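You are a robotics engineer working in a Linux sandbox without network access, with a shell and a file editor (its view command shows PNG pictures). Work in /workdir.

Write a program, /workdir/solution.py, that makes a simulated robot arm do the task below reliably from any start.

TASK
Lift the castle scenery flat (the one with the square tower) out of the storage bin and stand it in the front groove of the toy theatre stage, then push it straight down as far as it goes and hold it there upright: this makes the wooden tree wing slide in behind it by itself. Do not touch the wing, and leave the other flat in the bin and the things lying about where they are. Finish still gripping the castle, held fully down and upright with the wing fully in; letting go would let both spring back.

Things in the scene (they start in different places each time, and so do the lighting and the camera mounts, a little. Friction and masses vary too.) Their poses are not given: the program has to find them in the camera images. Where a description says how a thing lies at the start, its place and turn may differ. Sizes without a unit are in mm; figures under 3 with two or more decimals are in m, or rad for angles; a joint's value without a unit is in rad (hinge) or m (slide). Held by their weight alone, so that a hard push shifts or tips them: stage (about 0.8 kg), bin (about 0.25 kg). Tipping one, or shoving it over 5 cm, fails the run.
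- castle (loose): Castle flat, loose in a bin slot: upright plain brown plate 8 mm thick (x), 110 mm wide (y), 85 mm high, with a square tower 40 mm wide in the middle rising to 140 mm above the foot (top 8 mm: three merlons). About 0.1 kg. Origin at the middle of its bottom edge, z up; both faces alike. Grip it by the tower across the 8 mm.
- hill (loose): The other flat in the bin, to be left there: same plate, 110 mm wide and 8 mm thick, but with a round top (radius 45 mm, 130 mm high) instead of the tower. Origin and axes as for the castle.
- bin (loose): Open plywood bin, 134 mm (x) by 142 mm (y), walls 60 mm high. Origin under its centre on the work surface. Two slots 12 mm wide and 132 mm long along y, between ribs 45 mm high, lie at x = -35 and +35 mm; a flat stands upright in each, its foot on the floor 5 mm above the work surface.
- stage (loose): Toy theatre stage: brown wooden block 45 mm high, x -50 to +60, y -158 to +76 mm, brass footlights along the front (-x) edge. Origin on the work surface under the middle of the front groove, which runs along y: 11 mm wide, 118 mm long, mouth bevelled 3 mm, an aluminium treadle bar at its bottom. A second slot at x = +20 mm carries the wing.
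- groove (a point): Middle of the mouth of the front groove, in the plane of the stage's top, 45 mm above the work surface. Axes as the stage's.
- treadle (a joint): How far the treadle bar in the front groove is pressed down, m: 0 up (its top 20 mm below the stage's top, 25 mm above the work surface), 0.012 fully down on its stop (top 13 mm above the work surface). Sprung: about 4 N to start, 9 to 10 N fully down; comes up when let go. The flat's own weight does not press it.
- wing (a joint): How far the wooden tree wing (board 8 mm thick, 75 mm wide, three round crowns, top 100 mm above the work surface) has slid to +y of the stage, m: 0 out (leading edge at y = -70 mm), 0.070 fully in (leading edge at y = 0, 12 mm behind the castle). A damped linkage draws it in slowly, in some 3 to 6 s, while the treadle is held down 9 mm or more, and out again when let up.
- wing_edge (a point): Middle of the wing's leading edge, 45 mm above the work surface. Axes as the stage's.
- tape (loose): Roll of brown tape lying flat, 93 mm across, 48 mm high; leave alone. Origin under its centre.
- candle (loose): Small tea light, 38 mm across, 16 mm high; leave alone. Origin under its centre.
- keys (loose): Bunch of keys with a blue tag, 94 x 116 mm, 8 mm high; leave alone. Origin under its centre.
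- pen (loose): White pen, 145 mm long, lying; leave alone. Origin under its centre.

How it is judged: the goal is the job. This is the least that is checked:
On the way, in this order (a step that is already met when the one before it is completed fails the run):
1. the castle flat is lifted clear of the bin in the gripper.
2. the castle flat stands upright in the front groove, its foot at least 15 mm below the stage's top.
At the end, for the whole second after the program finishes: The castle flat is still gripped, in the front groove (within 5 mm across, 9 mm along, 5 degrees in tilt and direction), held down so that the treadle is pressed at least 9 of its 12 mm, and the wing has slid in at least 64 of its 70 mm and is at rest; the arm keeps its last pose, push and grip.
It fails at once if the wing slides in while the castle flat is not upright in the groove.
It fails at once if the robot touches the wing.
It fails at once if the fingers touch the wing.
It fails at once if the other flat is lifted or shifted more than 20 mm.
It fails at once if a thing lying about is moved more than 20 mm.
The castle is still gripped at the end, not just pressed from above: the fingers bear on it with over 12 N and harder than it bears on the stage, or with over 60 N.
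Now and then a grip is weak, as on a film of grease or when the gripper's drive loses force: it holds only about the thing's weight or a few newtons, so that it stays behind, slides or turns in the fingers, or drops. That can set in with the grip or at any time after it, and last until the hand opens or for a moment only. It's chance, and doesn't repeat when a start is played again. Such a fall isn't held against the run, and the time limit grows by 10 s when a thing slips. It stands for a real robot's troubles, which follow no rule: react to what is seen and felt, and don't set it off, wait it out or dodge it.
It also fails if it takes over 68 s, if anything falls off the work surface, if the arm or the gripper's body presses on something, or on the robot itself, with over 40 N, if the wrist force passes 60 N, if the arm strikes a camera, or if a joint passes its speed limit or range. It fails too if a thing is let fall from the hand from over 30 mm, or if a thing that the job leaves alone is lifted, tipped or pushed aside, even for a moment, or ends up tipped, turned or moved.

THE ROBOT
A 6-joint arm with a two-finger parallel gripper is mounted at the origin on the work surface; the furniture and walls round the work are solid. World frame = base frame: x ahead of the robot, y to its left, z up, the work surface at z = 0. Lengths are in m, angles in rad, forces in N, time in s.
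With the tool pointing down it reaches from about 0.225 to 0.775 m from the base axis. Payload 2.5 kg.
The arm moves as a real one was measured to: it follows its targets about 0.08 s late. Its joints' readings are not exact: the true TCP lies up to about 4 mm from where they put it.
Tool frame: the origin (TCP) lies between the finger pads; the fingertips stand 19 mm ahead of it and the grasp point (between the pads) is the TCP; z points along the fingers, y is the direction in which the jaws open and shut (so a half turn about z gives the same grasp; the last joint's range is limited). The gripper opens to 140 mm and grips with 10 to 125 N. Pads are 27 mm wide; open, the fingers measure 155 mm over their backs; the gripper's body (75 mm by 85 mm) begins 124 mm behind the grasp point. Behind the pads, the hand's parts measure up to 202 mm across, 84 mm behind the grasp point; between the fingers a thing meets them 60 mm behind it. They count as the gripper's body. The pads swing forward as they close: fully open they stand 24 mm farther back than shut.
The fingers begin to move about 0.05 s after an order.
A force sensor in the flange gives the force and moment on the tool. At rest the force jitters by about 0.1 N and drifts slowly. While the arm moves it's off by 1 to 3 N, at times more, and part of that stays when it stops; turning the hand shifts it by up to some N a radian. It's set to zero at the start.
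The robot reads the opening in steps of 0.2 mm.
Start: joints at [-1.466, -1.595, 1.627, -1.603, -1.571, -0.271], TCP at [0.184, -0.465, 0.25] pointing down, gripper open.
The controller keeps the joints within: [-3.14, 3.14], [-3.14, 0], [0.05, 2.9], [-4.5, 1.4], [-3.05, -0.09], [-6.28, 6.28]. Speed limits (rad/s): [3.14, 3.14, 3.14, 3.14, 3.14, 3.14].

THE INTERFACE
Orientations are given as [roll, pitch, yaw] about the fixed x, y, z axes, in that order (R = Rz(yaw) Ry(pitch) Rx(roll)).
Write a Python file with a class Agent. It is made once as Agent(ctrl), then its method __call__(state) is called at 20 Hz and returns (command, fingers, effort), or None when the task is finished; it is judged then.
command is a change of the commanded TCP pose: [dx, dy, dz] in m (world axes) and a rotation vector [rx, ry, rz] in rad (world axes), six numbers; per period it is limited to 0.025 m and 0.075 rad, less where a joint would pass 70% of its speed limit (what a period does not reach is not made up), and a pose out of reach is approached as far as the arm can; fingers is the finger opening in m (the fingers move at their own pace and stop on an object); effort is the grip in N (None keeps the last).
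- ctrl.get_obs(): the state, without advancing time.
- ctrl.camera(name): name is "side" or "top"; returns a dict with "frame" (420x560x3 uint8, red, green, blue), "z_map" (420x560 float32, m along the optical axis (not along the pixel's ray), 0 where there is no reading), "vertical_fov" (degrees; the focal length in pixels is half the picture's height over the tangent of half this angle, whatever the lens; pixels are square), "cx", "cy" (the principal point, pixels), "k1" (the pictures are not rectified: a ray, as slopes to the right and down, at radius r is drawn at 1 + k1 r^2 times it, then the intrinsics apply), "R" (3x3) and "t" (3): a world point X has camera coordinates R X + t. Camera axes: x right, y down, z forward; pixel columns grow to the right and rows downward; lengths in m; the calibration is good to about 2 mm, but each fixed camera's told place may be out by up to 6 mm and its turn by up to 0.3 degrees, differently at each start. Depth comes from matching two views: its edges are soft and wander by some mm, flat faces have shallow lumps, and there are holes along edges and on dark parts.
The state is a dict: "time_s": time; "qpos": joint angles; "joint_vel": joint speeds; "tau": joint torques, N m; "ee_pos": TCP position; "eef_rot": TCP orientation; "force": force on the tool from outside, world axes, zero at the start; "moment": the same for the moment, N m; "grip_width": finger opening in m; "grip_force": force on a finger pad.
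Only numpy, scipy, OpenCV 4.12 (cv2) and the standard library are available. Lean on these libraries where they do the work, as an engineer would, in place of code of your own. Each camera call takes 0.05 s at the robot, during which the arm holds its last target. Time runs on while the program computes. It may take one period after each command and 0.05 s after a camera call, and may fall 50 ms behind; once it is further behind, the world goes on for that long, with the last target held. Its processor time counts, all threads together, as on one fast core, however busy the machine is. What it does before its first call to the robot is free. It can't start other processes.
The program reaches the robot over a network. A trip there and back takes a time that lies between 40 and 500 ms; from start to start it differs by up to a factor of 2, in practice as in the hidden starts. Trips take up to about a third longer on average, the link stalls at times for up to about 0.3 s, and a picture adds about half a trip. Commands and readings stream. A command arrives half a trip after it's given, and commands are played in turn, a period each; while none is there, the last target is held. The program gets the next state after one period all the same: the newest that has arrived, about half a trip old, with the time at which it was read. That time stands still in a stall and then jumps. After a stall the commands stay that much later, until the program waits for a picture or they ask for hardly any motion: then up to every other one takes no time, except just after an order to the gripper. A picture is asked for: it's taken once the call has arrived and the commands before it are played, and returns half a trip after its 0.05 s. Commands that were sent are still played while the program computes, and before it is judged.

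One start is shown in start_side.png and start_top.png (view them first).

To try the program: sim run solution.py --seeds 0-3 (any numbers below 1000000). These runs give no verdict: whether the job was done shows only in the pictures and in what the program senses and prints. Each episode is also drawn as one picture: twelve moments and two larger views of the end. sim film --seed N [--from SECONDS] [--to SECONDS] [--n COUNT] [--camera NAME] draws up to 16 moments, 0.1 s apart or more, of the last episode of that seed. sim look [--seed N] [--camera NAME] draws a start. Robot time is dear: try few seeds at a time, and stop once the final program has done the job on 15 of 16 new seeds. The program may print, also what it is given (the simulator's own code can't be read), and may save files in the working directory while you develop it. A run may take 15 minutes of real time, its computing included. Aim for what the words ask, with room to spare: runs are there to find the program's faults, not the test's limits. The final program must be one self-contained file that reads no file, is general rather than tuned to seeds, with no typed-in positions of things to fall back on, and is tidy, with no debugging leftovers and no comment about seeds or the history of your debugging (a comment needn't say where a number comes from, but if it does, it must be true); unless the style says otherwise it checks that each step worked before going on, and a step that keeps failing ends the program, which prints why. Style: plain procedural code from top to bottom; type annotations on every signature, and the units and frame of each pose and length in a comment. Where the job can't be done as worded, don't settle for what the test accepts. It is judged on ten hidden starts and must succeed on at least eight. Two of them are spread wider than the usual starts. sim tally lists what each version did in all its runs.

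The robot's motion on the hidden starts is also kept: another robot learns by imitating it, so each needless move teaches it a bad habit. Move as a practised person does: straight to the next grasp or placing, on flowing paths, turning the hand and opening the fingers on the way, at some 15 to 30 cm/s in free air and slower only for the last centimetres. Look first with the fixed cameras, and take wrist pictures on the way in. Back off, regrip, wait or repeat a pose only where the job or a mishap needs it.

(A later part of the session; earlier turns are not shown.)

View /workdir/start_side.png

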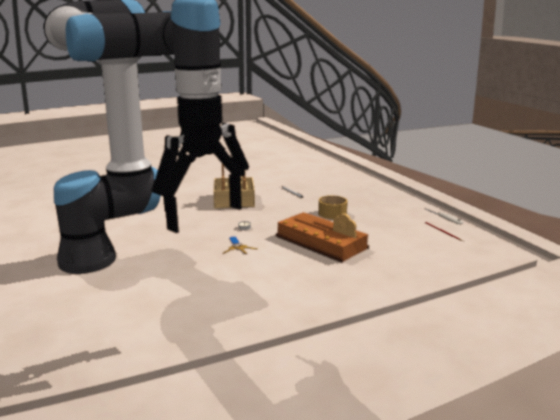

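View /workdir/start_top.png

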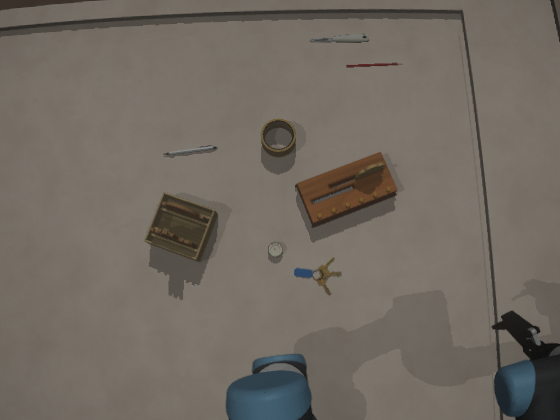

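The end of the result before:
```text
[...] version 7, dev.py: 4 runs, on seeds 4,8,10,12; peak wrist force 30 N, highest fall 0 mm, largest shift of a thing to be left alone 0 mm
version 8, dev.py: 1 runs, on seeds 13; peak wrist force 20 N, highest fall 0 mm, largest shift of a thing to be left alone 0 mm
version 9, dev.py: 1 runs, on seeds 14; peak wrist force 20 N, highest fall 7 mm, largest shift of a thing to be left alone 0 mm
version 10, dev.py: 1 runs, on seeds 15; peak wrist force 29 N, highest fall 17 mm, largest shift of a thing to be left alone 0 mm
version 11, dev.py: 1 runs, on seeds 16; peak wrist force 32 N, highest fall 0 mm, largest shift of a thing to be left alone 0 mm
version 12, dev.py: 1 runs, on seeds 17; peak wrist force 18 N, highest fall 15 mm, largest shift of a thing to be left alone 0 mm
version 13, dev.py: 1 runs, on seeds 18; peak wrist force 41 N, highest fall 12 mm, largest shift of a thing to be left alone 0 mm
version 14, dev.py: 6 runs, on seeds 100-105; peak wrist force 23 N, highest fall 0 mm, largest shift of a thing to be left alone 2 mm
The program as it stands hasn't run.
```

```bash
cd /workdir; sed -i '697s/that goes with a castle pose/for a castle pose/; 823s/the strokes. middle and reach/the strokes'"'"' centre, size/' solution.py; awk 'length>100' solution.py; sim run solution.py --seeds 200-207 | grep -v "printed\|drawn"
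```

```text
seed 200: ran (17.31 s, 0.75 s of it while the program computed)
  peaks (forces smoothed over 0.04 s; joint_speed as a share of its limit): {'wrist_N': 17.91, 'joint_speed': 0.27}
    Done: the castle is held down and the wing is in.
seed 201: ran (17.56 s, 0.82 s of it while the program computed)
  peaks (forces smoothed over 0.04 s; joint_speed as a share of its limit): {'wrist_N': 18.82, 'joint_speed': 0.31}
    Done: the castle is held down and the wing is in.
seed 202: ran (17.11 s, 0.88 s of it while the program computed)
  peaks (forces smoothed over 0.04 s; joint_speed as a share of its limit): {'wrist_N': 19.12, 'joint_speed': 0.27}
    Done: the castle is held down and the wing is in.
seed 203: ran (19.54 s, 0.78 s of it while the program computed)
  peaks (forces smoothed over 0.04 s; joint_speed as a share of its limit): {'wrist_N': 15.97, 'joint_speed': 0.31}
    Done: the castle is held down and the wing is in.
seed 204: ran (17.81 s, 0.79 s of it while the program computed)
  peaks (forces smoothed over 0.04 s; joint_speed as a share of its limit): {'wrist_N': 18.71, 'joint_speed': 0.37}
    Done: the castle is held down and the wing is in.
seed 205: ran (17.8 s, 0.89 s of it while the program computed)
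  peaks (forces smoothed over 0.04 s; joint_speed as a share of its limit): {'wrist_N': 17.34, 'joint_speed': 0.36}
    Done: the castle is held down and the wing is in.
seed 206: ran (16.15 s, 0.78 s of it while the program computed)
  peaks (forces smoothed over 0.04 s; joint_speed as a share of its limit): {'wrist_N': 21.0, 'joint_speed': 0.27}
    Done: the castle is held down and the wing is in.
seed 207: ran (16.91 s, 0.82 s of it while the program computed)
  peaks (forces smoothed over 0.04 s; joint_speed as a share of its limit): {'wrist_N': 20.14, 'joint_speed': 0.32}
    Done: the castle is held down and the wing is in.
8 run
```

```bash
cd /workdir; sim run solution.py --seeds 208-215 | grep -v "printed\|drawn"; sim tally | tail -3
python3 - <<'E'
import cv2,glob,numpy as np
I=[cv2.imread(glob.glob(f'pics/film_*_{s}.png')[0])[675:] for s in range(200,216)]
T=[np.hstack([cv2.resize(i[100:380,130:480],(250,200)),cv2.resize(i[160:330,830:1030],(235,200),interpolation=cv2.INTER_CUBIC)]) for i in I]
cv2.imwrite('a.png',np.vstack([np.hstack(T[k:k+4]) for k in range(0,16,4)]))
E
```

View /workdir/a.png

```text
seed 208: ran (16.21 s, 0.86 s of it while the program computed)
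  peaks (forces smoothed over 0.04 s; joint_speed as a share of its limit): {'wrist_N': 17.01, 'joint_speed': 0.27}
    Done: the castle is held down and the wing is in.
seed 209: ran (18.47 s, 0.88 s of it while the program computed)
  peaks (forces smoothed over 0.04 s; joint_speed as a share of its limit): {'wrist_N': 18.6, 'joint_speed': 0.31}
    Done: the castle is held down and the wing is in.
seed 210: ran (17.13 s, 0.8 s of it while the program computed)
  peaks (forces smoothed over 0.04 s; joint_speed as a share of its limit): {'wrist_N': 19.15, 'joint_speed': 0.36}
    Done: the castle is held down and the wing is in.
seed 211: ran (17.98 s, 0.79 s of it while the program computed)
  peaks (forces smoothed over 0.04 s; joint_speed as a share of its limit): {'wrist_N': 18.64, 'joint_speed': 0.32}
    Done: the castle is held down and the wing is in.
seed 212: ran (15.73 s, 0.83 s of it while the program computed)
  peaks (forces smoothed over 0.04 s; joint_speed as a share of its limit): {'wrist_N': 18.14, 'joint_speed': 0.27}
    Done: the castle is held down and the wing is in.
seed 213: ran (17.87 s, 0.77 s of it while the program computed)
  peaks (forces smoothed over 0.04 s; joint_speed as a share of its limit): {'wrist_N': 19.47, 'joint_speed': 0.39}
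    Done: the castle is held down and the wing is in.
seed 214: ran (19.22 s, 0.89 s of it while the program computed)
  peaks (forces smoothed over 0.04 s; joint_speed as a share of its limit): {'wrist_N': 20.01, 'joint_speed': 0.43}
    The grip did not hold; gripping again.
    Done: the castle is held down and the wing is in.
seed 215: ran (16.27 s, 0.82 s of it while the program computed)
  peaks (forces smoothed over 0.04 s; joint_speed as a share of its limit): {'wrist_N': 19.09, 'joint_speed': 0.28}
    Done: the castle is held down and the wing is in.
8 run
version 13, dev.py: 1 runs, on seeds 18; peak wrist force 41 N, highest fall 12 mm, largest shift of a thing to be left alone 0 mm
version 14, dev.py: 6 runs, on seeds 100-105; peak wrist force 23 N, highest fall 0 mm, largest shift of a thing to be left alone 2 mm
version 15, solution.py as it stands: 16 runs, on seeds 200-215; peak wrist force 21 N, highest fall 0 mm, largest shift of a thing to be left alone 1 mm
```

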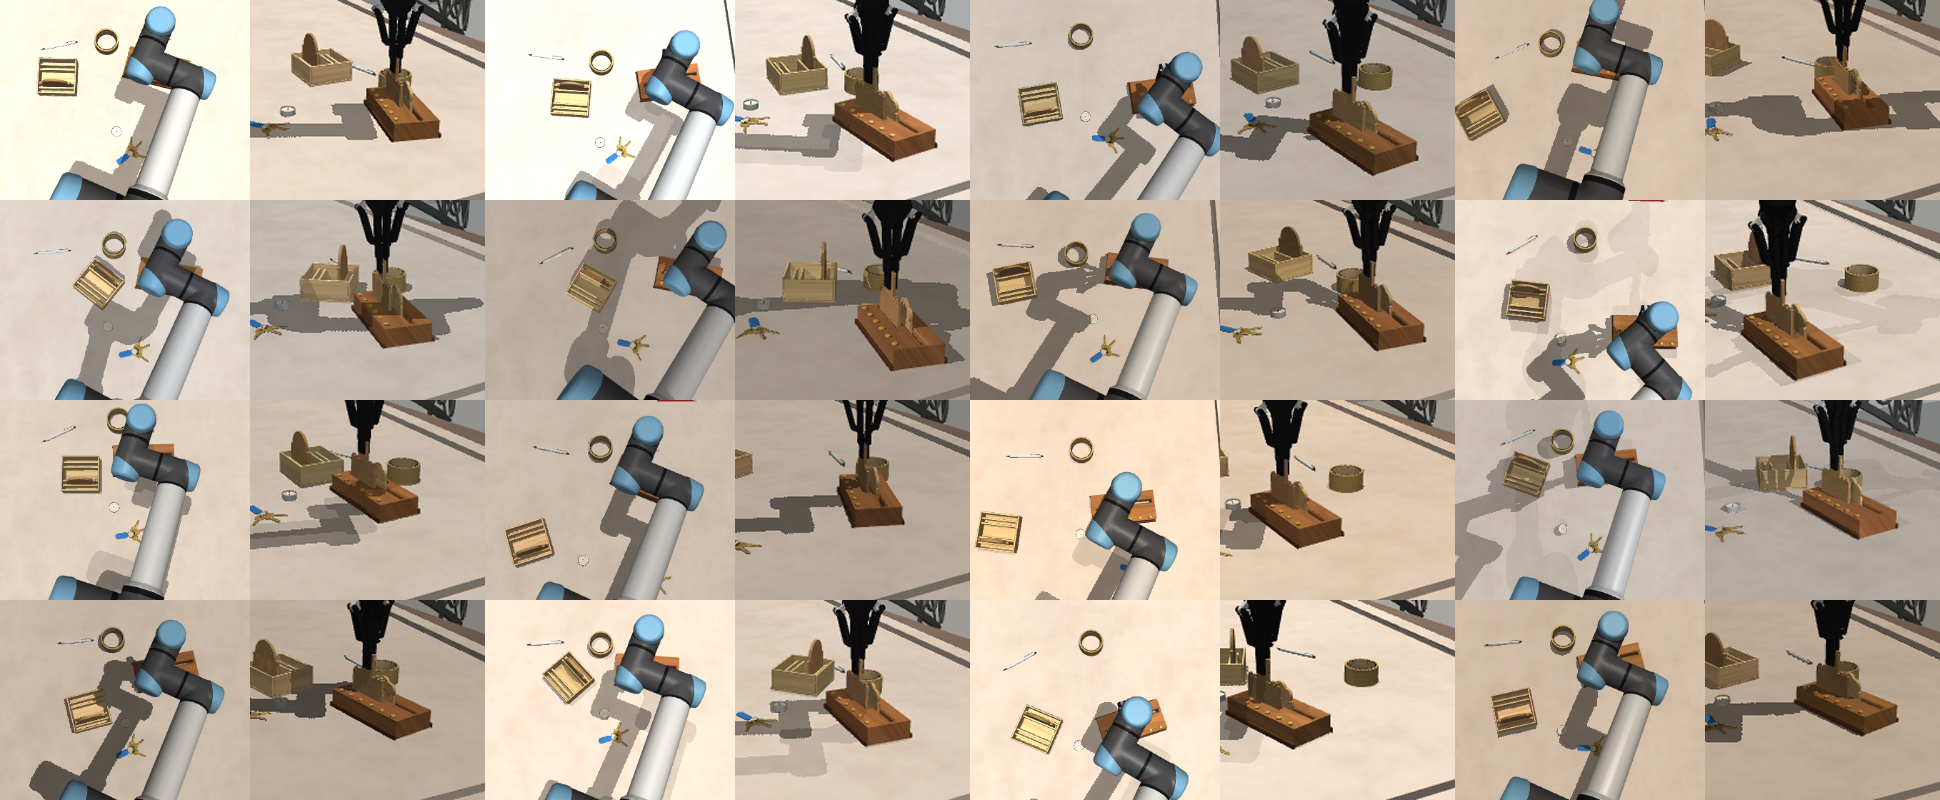

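```bash
cd /workdir; mkdir -p /tmp/scratch; find . -maxdepth 1 -mindepth 1 ! -name solution.py ! -name 'start_*.png' ! -name pics -exec mv {} /tmp/scratch/ \; ; ls; grep -n -i "seed\|open(\|pickle\|debug" solution.py; sim tally | tail -1
```

```text
pics
solution.py
start_side.png
start_top.png
version 15, solution.py as it stands: 16 runs, on seeds 200-215; peak wrist force 21 N, highest fall 0 mm, largest shift of a thing to be left alone 1 mm
```

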